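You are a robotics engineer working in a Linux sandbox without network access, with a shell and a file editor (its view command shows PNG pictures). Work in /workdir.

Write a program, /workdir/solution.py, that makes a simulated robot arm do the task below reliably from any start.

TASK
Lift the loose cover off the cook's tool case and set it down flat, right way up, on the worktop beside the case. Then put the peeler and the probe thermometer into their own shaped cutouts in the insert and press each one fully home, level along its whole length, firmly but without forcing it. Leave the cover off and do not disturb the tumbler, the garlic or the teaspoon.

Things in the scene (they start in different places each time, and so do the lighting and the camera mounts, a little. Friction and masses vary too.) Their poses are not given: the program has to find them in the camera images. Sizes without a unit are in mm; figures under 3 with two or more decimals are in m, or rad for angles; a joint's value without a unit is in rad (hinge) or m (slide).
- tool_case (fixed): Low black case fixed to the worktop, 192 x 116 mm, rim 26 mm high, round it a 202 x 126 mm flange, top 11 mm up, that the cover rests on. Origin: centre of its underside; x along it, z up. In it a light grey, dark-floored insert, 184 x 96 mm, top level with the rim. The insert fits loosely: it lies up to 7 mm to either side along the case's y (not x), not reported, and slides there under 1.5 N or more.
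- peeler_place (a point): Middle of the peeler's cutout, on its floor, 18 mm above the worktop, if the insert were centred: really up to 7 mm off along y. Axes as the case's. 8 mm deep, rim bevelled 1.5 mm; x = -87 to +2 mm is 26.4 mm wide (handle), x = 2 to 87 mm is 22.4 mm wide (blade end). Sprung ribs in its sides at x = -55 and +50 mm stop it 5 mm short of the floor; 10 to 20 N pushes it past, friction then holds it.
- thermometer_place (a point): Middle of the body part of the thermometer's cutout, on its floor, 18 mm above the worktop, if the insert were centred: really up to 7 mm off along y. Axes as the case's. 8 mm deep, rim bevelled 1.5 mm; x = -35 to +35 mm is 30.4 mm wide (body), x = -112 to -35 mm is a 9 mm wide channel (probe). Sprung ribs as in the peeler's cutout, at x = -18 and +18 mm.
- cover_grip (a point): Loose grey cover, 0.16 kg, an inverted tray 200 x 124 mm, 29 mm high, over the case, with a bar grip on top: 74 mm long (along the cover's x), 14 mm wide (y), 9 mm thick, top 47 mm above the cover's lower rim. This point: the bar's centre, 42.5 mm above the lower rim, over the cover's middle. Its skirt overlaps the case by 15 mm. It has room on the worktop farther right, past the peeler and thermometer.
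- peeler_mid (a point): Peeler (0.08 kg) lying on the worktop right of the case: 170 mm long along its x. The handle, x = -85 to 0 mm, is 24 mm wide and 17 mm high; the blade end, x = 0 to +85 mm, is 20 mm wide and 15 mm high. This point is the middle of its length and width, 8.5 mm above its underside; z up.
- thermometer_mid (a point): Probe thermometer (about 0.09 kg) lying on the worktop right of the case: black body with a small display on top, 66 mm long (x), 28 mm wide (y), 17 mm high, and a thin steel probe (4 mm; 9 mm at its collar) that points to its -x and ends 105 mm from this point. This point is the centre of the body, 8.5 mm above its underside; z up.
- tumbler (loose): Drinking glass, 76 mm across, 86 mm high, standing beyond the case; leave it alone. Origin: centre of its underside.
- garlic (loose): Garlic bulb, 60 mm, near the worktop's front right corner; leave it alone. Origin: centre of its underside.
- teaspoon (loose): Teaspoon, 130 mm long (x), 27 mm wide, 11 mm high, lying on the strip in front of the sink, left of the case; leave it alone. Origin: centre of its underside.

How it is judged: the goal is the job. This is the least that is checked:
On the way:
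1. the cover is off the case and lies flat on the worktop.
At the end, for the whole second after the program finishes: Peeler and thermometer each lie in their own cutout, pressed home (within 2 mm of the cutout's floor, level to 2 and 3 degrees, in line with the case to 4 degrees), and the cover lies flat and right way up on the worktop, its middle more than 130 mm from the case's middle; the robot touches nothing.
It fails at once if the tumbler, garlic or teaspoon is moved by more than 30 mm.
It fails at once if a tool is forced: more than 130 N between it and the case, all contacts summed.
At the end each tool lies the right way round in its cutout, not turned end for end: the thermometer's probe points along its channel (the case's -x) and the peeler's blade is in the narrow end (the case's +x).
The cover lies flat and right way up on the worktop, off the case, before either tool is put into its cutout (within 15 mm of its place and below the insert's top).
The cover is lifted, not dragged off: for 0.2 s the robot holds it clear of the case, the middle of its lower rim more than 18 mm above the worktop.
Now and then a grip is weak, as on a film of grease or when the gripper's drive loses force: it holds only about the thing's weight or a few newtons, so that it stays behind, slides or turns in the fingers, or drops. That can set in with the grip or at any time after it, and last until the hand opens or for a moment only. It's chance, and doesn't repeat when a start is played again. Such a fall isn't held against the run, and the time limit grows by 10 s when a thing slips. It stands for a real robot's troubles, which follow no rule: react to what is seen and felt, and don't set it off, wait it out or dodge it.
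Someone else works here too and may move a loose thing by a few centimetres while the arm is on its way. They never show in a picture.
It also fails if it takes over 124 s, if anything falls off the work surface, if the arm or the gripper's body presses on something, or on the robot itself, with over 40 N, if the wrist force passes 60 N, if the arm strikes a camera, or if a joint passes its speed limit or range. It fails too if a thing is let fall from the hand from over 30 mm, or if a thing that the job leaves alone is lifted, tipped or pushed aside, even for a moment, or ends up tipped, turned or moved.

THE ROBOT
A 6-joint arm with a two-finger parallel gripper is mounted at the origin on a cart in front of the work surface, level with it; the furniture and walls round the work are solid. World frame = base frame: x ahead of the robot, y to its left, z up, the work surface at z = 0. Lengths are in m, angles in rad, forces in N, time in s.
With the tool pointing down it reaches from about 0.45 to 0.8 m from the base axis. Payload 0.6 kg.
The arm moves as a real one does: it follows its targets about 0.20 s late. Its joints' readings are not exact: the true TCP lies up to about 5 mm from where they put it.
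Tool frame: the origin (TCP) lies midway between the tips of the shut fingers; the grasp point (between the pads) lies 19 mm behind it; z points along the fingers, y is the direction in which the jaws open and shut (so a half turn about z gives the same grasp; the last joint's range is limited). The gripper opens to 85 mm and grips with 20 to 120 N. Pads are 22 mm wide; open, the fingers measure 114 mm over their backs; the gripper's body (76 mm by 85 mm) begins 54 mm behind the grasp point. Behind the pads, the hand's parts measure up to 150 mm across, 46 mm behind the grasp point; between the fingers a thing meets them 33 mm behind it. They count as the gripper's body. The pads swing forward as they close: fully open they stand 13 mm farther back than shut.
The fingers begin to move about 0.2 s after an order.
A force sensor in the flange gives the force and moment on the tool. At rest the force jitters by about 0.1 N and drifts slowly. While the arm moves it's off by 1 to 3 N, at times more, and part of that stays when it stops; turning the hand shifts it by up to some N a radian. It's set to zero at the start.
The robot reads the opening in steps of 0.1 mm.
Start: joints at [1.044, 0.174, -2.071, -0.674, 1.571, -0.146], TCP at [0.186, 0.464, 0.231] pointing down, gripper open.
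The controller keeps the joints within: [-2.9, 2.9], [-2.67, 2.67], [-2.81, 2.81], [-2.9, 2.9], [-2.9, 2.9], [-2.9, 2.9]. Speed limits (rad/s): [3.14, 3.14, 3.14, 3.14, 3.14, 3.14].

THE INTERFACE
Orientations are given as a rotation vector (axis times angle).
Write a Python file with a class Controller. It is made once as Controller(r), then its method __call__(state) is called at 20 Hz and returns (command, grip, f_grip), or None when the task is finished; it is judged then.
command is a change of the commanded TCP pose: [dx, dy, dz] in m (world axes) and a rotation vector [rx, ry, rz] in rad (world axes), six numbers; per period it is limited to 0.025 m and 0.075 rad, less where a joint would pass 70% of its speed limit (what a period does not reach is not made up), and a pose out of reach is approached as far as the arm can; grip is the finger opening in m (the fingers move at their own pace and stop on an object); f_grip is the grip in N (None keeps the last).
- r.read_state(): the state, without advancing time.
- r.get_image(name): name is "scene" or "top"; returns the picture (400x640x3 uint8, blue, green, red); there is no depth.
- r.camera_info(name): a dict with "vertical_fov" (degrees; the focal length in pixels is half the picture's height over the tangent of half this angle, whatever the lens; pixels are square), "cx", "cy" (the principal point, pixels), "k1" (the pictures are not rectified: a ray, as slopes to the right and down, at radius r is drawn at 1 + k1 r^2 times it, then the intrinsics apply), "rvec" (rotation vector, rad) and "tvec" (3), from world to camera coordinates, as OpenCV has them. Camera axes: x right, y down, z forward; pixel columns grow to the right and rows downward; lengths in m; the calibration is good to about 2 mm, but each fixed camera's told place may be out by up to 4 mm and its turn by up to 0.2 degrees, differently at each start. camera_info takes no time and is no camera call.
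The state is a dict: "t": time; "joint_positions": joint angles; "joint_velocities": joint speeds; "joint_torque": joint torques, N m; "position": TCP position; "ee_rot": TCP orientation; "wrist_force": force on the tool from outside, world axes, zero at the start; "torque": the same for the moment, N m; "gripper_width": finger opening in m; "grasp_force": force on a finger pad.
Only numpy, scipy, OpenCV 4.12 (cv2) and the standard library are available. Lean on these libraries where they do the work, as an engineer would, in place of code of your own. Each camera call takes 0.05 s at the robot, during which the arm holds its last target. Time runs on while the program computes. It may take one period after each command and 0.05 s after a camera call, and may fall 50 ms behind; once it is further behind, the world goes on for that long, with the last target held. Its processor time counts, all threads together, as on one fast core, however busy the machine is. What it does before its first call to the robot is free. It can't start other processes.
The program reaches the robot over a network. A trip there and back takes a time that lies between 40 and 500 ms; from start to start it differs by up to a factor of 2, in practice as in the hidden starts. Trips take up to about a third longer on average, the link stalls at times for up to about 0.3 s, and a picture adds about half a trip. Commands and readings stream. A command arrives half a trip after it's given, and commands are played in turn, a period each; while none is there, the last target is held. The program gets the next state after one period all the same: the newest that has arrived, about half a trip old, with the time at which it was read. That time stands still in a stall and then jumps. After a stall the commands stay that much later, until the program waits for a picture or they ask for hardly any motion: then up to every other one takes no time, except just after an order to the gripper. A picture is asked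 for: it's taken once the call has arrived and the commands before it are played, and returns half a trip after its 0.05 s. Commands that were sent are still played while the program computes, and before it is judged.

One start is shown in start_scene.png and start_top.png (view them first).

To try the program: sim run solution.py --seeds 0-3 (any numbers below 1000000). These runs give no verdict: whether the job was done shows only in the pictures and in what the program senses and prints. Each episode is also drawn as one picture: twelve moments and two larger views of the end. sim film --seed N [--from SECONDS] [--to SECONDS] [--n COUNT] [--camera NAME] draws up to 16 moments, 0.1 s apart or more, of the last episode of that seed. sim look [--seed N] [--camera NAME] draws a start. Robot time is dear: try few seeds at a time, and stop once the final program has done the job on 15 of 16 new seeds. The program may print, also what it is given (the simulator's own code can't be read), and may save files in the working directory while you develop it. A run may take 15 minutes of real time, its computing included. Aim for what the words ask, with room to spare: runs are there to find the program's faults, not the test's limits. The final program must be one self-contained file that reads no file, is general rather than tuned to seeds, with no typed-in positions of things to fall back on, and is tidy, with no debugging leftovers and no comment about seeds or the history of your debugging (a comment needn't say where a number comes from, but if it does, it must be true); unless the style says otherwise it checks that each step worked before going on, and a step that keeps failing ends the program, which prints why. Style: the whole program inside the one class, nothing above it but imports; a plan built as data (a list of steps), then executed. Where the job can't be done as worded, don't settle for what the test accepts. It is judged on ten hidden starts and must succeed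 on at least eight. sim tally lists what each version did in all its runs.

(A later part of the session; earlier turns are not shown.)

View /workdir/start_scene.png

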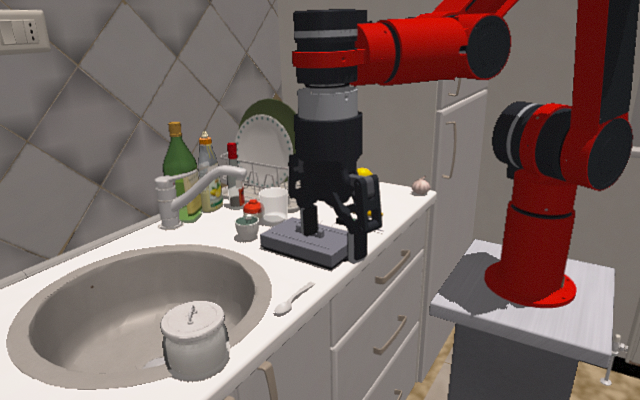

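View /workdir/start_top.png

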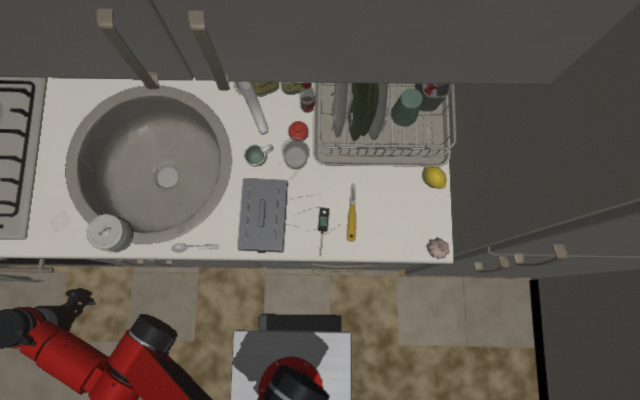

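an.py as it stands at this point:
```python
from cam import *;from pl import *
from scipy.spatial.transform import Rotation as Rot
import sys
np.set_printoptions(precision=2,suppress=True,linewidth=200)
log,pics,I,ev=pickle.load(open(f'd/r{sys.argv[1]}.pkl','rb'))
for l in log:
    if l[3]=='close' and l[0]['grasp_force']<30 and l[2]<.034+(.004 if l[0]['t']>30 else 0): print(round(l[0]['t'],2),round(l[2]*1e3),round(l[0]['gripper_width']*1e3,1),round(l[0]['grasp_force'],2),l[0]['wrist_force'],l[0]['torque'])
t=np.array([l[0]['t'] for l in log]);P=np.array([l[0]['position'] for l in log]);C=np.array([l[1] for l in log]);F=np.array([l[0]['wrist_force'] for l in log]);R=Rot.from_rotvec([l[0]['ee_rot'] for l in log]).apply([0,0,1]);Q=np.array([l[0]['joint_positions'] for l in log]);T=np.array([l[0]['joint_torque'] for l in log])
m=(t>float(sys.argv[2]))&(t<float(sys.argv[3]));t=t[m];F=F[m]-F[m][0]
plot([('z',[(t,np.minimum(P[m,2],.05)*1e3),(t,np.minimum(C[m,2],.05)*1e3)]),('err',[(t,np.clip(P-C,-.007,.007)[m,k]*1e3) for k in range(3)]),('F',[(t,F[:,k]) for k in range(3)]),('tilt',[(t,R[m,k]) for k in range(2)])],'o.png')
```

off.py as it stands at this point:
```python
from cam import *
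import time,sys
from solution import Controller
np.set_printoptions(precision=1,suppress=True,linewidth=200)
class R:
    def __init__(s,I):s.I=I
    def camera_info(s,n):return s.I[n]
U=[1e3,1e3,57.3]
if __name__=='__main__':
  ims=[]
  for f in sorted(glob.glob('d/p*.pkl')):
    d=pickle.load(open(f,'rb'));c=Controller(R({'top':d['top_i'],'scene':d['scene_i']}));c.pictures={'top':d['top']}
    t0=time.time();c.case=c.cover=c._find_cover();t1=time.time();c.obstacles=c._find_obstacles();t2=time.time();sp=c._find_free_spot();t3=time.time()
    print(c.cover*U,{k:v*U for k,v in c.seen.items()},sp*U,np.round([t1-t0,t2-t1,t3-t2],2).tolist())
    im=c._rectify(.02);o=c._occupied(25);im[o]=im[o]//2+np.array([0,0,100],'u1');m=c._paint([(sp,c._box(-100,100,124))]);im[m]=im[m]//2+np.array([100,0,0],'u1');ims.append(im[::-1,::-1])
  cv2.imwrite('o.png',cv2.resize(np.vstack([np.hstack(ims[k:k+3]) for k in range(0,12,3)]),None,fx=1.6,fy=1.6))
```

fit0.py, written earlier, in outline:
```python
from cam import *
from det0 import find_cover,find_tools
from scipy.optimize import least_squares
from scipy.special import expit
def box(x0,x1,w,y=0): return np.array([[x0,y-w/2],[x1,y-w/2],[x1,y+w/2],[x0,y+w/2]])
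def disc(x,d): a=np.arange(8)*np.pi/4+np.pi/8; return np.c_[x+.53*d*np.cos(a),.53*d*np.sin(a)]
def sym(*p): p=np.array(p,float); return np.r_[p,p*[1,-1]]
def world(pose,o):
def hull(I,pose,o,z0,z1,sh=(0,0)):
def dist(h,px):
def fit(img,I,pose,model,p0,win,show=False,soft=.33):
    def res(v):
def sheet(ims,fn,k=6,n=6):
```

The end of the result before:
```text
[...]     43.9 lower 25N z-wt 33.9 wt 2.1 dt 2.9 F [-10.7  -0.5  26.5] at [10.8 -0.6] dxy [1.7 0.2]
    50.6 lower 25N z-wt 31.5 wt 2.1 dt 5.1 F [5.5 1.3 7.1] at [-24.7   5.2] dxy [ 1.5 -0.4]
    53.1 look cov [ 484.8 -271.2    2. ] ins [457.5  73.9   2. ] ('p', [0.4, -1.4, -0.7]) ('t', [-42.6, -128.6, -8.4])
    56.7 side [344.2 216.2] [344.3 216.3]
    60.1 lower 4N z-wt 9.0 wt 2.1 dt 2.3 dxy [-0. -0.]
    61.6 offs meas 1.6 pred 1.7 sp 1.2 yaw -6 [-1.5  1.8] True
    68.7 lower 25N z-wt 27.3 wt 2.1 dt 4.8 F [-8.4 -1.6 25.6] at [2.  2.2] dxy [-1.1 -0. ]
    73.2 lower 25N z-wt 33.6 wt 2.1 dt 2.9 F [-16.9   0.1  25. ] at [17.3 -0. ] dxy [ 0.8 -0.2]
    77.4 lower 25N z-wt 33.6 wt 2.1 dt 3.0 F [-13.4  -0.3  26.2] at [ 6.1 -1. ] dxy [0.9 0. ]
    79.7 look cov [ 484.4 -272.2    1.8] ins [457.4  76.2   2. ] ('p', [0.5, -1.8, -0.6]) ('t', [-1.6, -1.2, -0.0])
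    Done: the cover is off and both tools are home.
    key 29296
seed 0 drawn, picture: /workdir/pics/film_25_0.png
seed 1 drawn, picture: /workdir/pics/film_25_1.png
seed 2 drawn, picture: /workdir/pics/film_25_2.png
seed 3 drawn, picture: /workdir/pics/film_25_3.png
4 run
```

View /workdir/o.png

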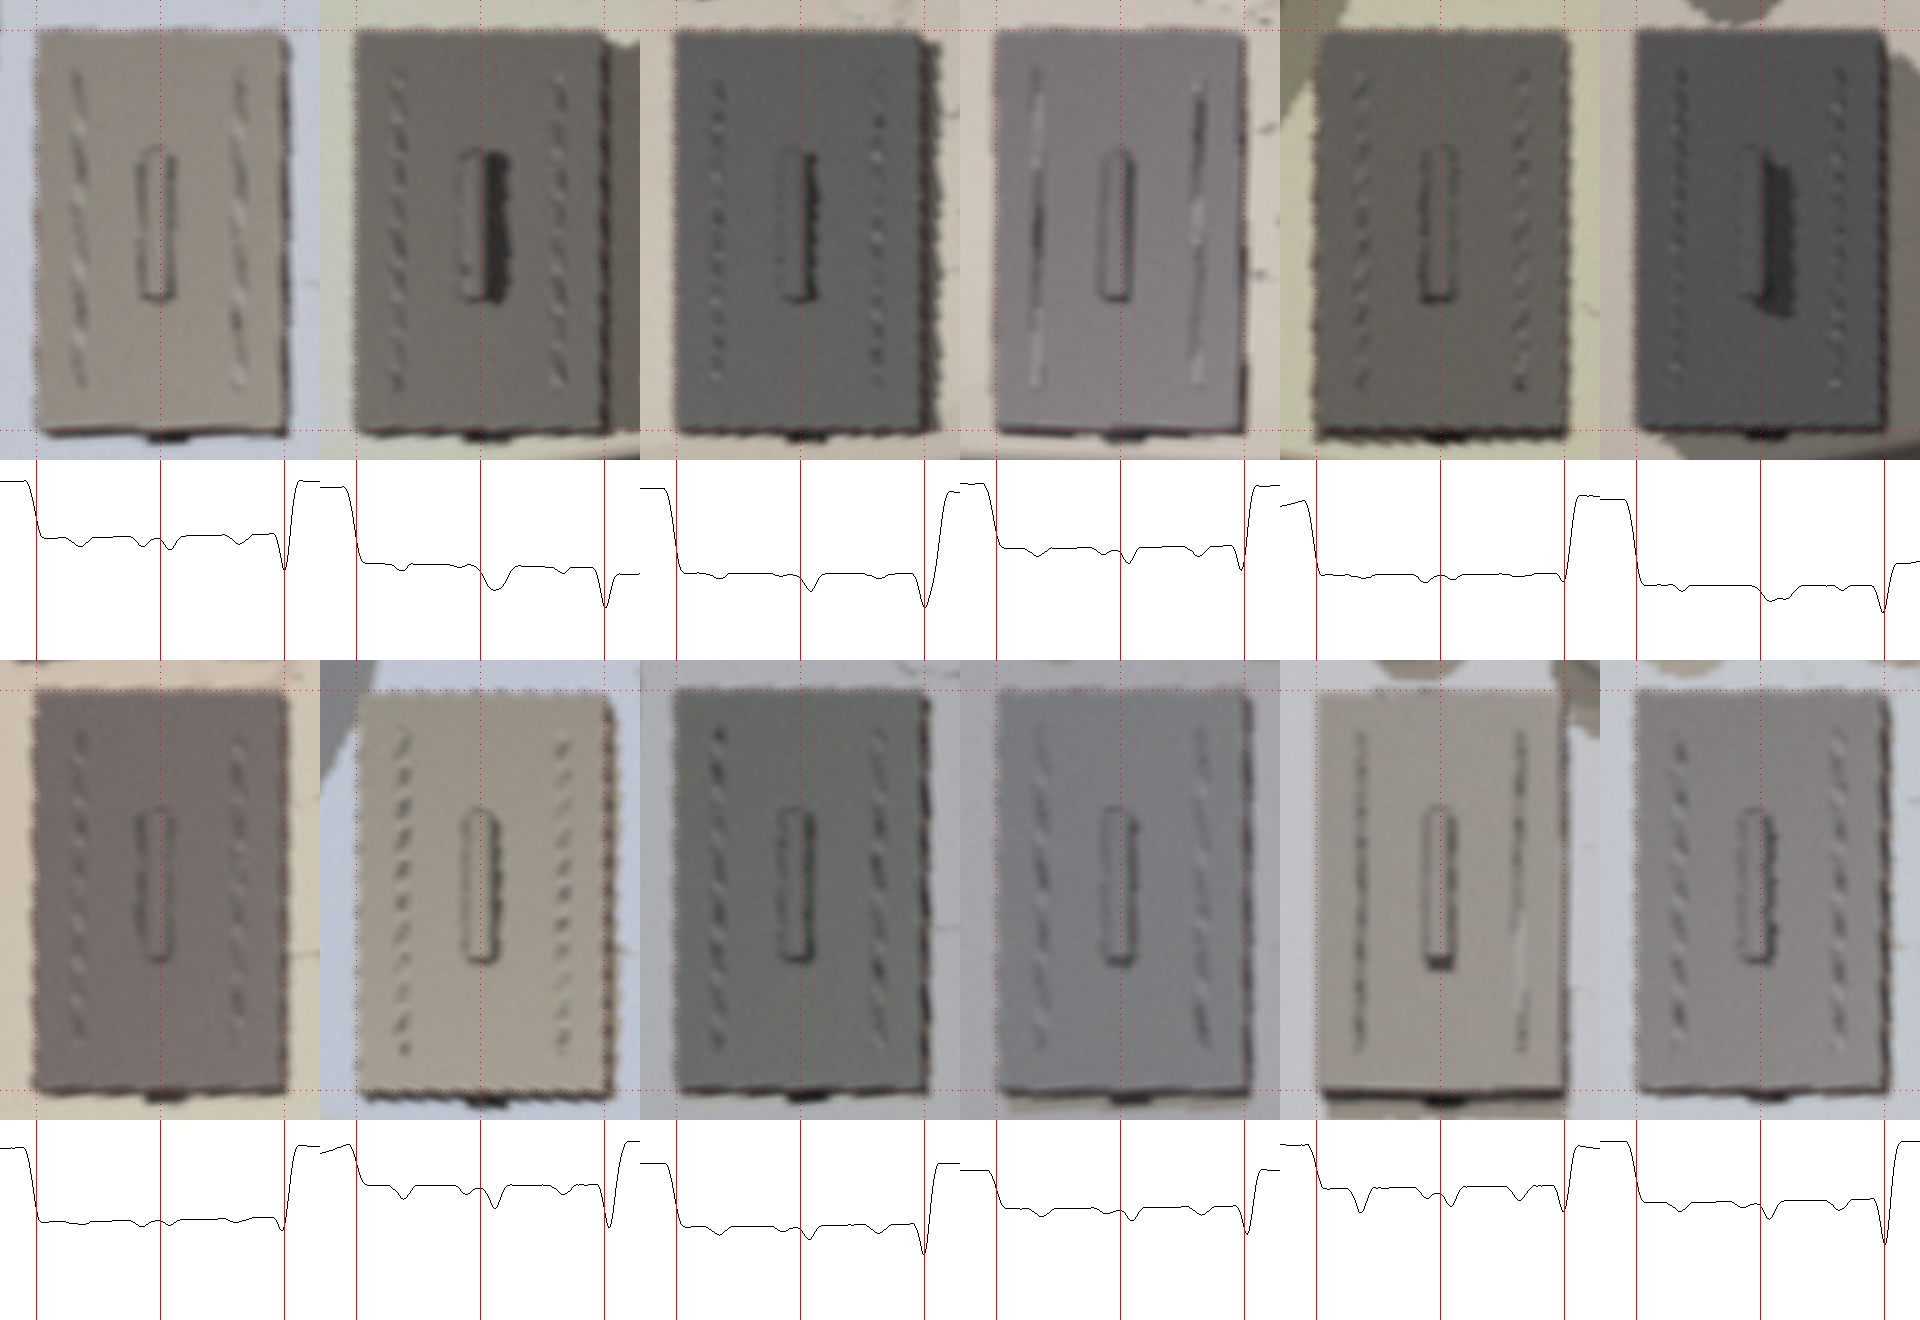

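```bash
cd /workdir; python3 an.py 22600 41 65 >/dev/null; cat > an2.py <<'E'
from off import *
from scipy.spatial.transform import Rotation as Rot
T=[];A=[]
for k in sys.argv[1:]:
    log,pics,I,ev=pickle.load(open(f'd/r{k}.pkl','rb'))
    tp=[p for p in pics if p[1]=='top']
    for p in tp[2:5]:
        im=ortho(p[2],I['top'],.02,.30,.66,-.46,.22);T.append(im)
    t=np.array([l[0]['t'] for l in log]);F=np.array([l[0]['wrist_force'] for l in log]);P=np.array([l[0]['position'] for l in log]);C=np.array([l[1] for l in log]);tag=np.array([l[3]=='lower' for l in log])
    st=np.flatnonzero(tag[1:]&~tag[:-1])+1;en=np.flatnonzero(~tag[1:]&tag[:-1])+1
    print([round((F[a:b+15,2]-F[a,2]).max()) for a,b in zip(st,en)])
    for a,b in zip(st,en):
        for i in range(a+12,b):
            f=F[i]-F[a]
            if f[2]>8 and np.ptp(P[i-3:i+1,2])<2e-4:
                r=P[i,:2]/np.linalg.norm(P[i,:2]);d=P[i]-C[i-11];A.append((np.linalg.norm(P[i,:2]),f[:2]@r,f[2],d[:2]@r*1e3,d[2]*1e3))
A=np.array(A);np.set_printoptions(precision=3)
for lo,hi in((.38,.45),(.45,.5),(.5,.56)):
    B=A[(A[:,0]>lo)&(A[:,0]<hi)];print(lo,len(B),np.linalg.lstsq(B[:,1:3],B[:,3:],rcond=None)[0].T.tolist())
cv2.imwrite('o2.png',np.vstack([np.hstack(T[k:k+3]) for k in range(0,len(T),3)]))
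E
python3 an2.py 26903 35278 22600 29296
```

View /workdir/o.png

View /workdir/o2.png

```text
[20, 12, 1, 14, 38, 23, 18, 0, 1, 37, 27, 23]
[21, 13, 1, 39, 27, 19, 1, 31, 22, 21]
[20, 13, 1, 34, 26, 19, 1, 42, 27, 23]
[19, 13, 1, 38, 35, 21, 1, 38, 35, 27]
0.38 140 [[0.6123020209779033, 0.3620888536037994], [0.372403615468664, 0.2835043500049006]]
0.45 246 [[0.4362823021978909, 0.2752217168319705], [0.25265106271904547, 0.2315009571646025]]
0.5 424 [[0.5126677232926183, 0.3669371285987149], [0.3386042741966766, 0.323123402755001]]
```

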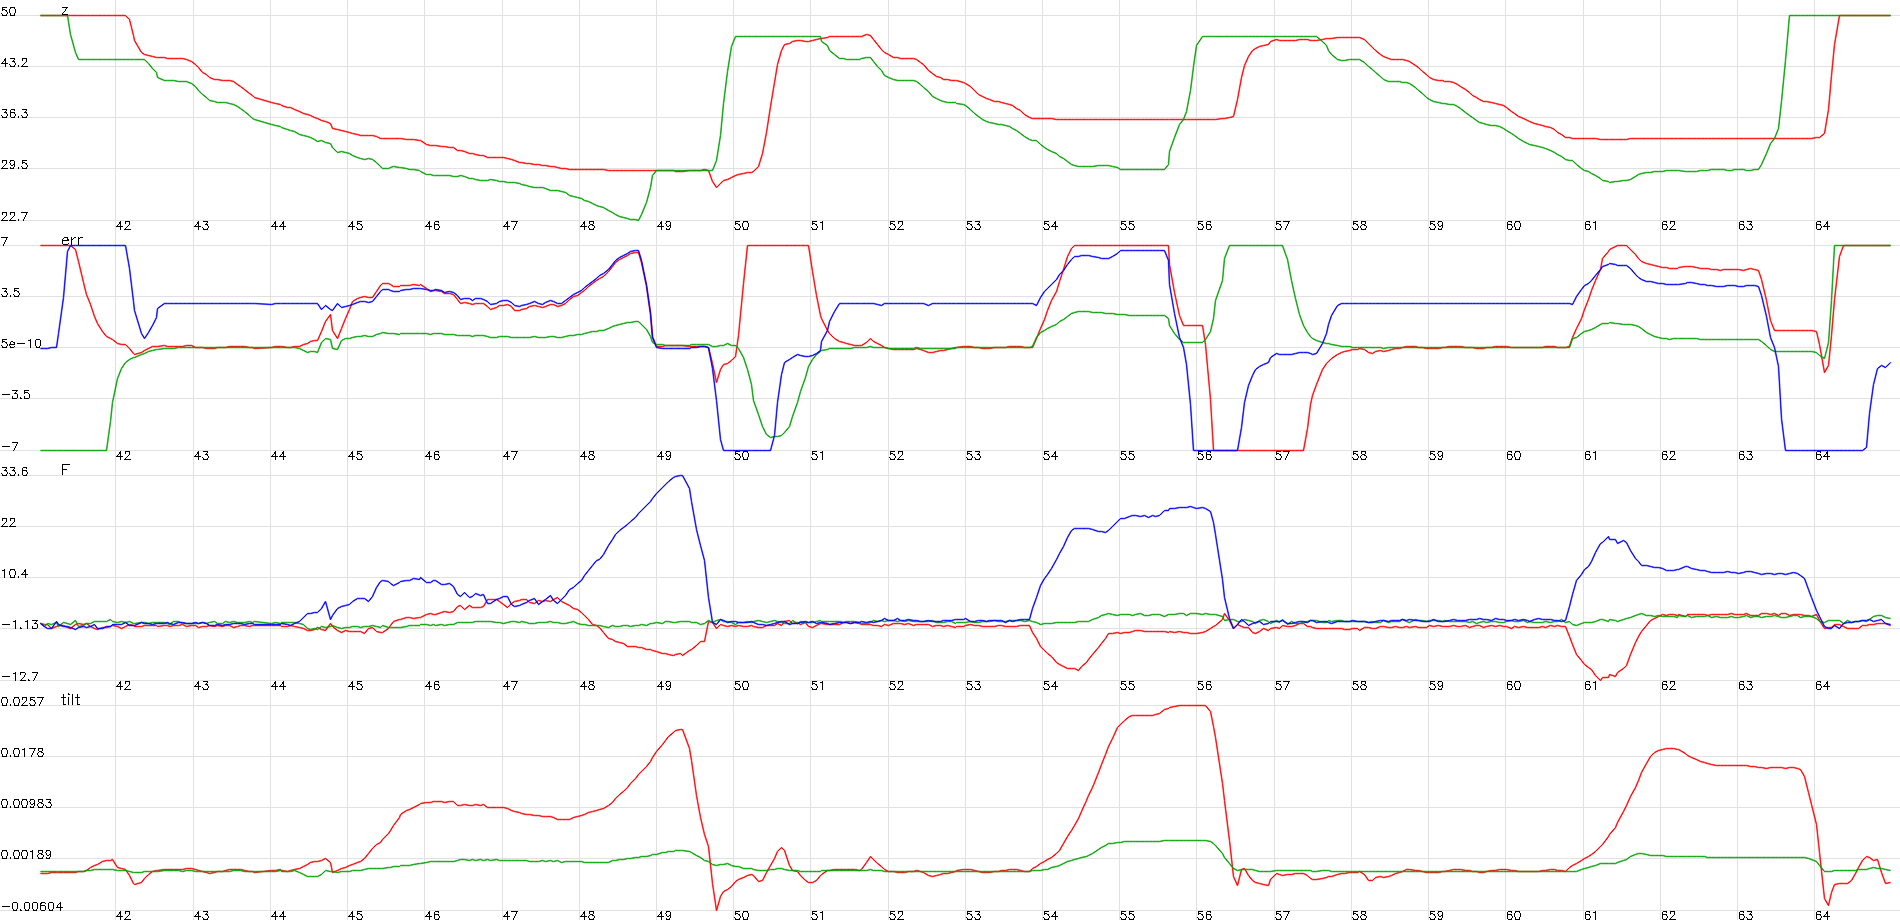

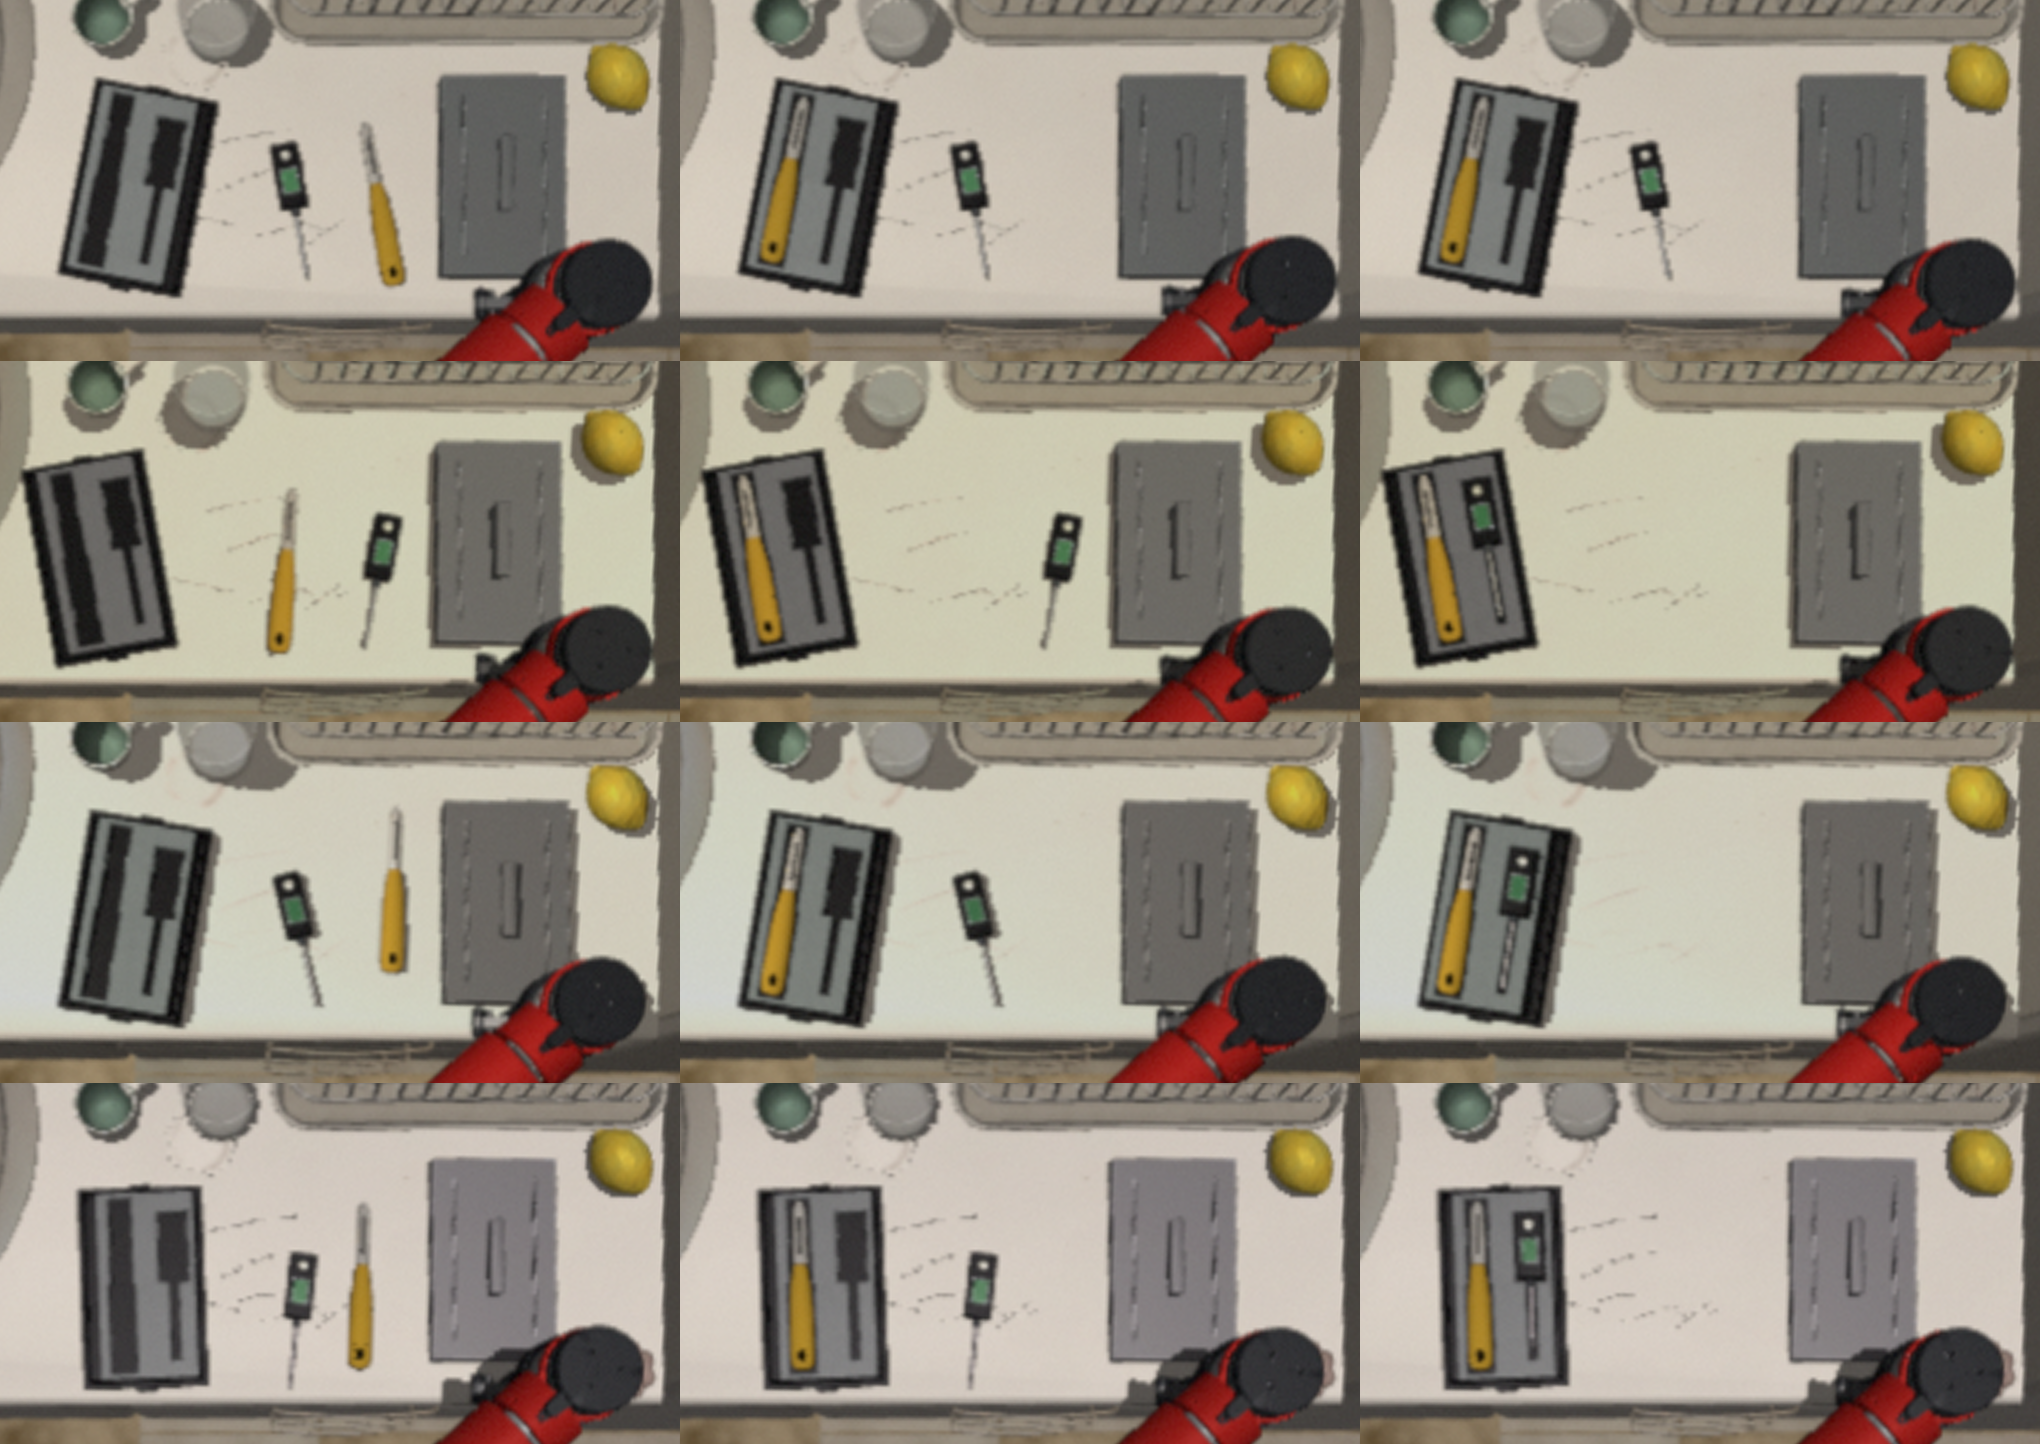

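```bash
cd /workdir; cat > an3.py <<'E'
from off import *
import fit0
from fit0 import box
for k in sys.argv[1:]:
    log,pics,I,ev=pickle.load(open(f'd/r{k}.pkl','rb'))
    tp=[p for p in pics if p[1]=='top']
    c=Controller(R(I));ins=ev[0][3]
    for soft in (.33,):
      im=lambda p:[(box(-p[3],p[3],p[4]),26,26),(box(-87+p[5]-p[7],2+p[5],26.4+p[6],p[0]),22,22),(box(-10,87+p[5]+p[7],22.4+p[6],p[0]),22,22),(box(p[1]-35-p[7],p[1]+35+p[7],30.4+p[6],p[2]),22,22),(box(p[1]-112-p[7],p[1],9+p[6],p[2]),22,22)]
      r=fit0.fit(tp[2][2],I['top'],ins,im,[26,38,-26,92,96,.1,.1,.1],(box(-93.5,93.5,99),26,26),soft=soft);print(k,c._to_local(ins,r[0][:2])*1e3,(r[0][2]-ins[2])*57.3,r[1],r[2])
    # release positions
    t=np.array([l[0]['t'] for l in log]);rel=[i for i in range(1,len(log)) if log[i-1][2]==0 and log[i][2] in(.024+.008,.028+.008)]
    for i,tool in zip(rel,c.tools):
        e=[e for e in ev if e[0]>t[i]][0];before=[e for e in ev if e[0]<t[i]][-1];c.pictures={'top':[p for p in tp if p[0]>t[i]][0][2]};c.case,c.cover,c.insert=e[1:4];c.CASE_TOP=.022
        pose,u=c._fit_tool(tool,[e[4][tool.name]]);c.insert=before[3];cut=c._cutout(tool)
        print('   ',tool.name[0],'tool-cutout(before)',c._to_local(cut,pose[:2])*1e3,'yaw %.1f'%((pose[2]-cut[2])*57.3),'ins shift %.1f'%(c._to_local(before[3],e[3][:2])[1]*1e3),'hand-tool y %.1f'%(c._to_local(pose,log[i][0]['position'][:2])[1]*1e3),'hand-cut %.1f'%(c._to_local(cut,log[i][1][:2])[1]*1e3),'ins in case %.1f'%(c._to_local(e[1],e[3][:2])[1]*1e3),round(u,2))
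E
python3 an3.py 26903 35278 22600 29296
```

```text
26903 [-0.1  0.3] 0.013626339005215461 [ 25.7  37.9 -26.5  91.7  95.6   0.4  -0.4   0. ] 5.645348398479523
    p tool-cutout(before) [ 0.4 -0.4] yaw -0.8 ins shift -0.0 hand-tool y -3.6 hand-cut -3.4 ins in case 5.8 0.07
    t tool-cutout(before) [0.3 0.1] yaw -0.4 ins shift 1.2 hand-tool y -3.4 hand-cut -3.2 ins in case 7.0 0.05
35278 [-0.1  0.6] 0.027671275554090925 [ 25.1  37.9 -27.   91.7  95.7   0.6  -0.7  -0. ] 4.956080832953873
    p tool-cutout(before) [ 1.  -1.8] yaw -0.5 ins shift -0.9 hand-tool y -6.4 hand-cut -8.0 ins in case -4.7 0.09
    t tool-cutout(before) [-0.7 -1. ] yaw -0.3 ins shift 0.0 hand-tool y -7.3 hand-cut -8.0 ins in case -4.7 0.06
22600 [-0.   0.1] 0.029611116895679412 [ 26.   37.7 -26.2  91.7  95.5   0.4  -0.2   0.3] 5.39061372605804
    p tool-cutout(before) [0.2 2.4] yaw -0.9 ins shift 2.4 hand-tool y -5.0 hand-cut -2.6 ins in case 5.1 0.1
    t tool-cutout(before) [-1.9  1.8] yaw -0.7 ins shift 3.5 hand-tool y -4.1 hand-cut -2.6 ins in case 8.5 0.09
29296 [-0.2  0.5] 0.005450715409919257 [ 25.3  38.3 -27.   91.5  95.8   0.7   1.3   0.7] 4.749986030949433
    p tool-cutout(before) [0.9 0.4] yaw -0.7 ins shift 1.2 hand-tool y 1.3 hand-cut 1.9 ins in case -3.4 0.11
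    t tool-cutout(before) [-0.9  0.7] yaw -0.8 ins shift 2.3 hand-tool y 1.1 hand-cut 1.9 ins in case -1.1 0.09
```

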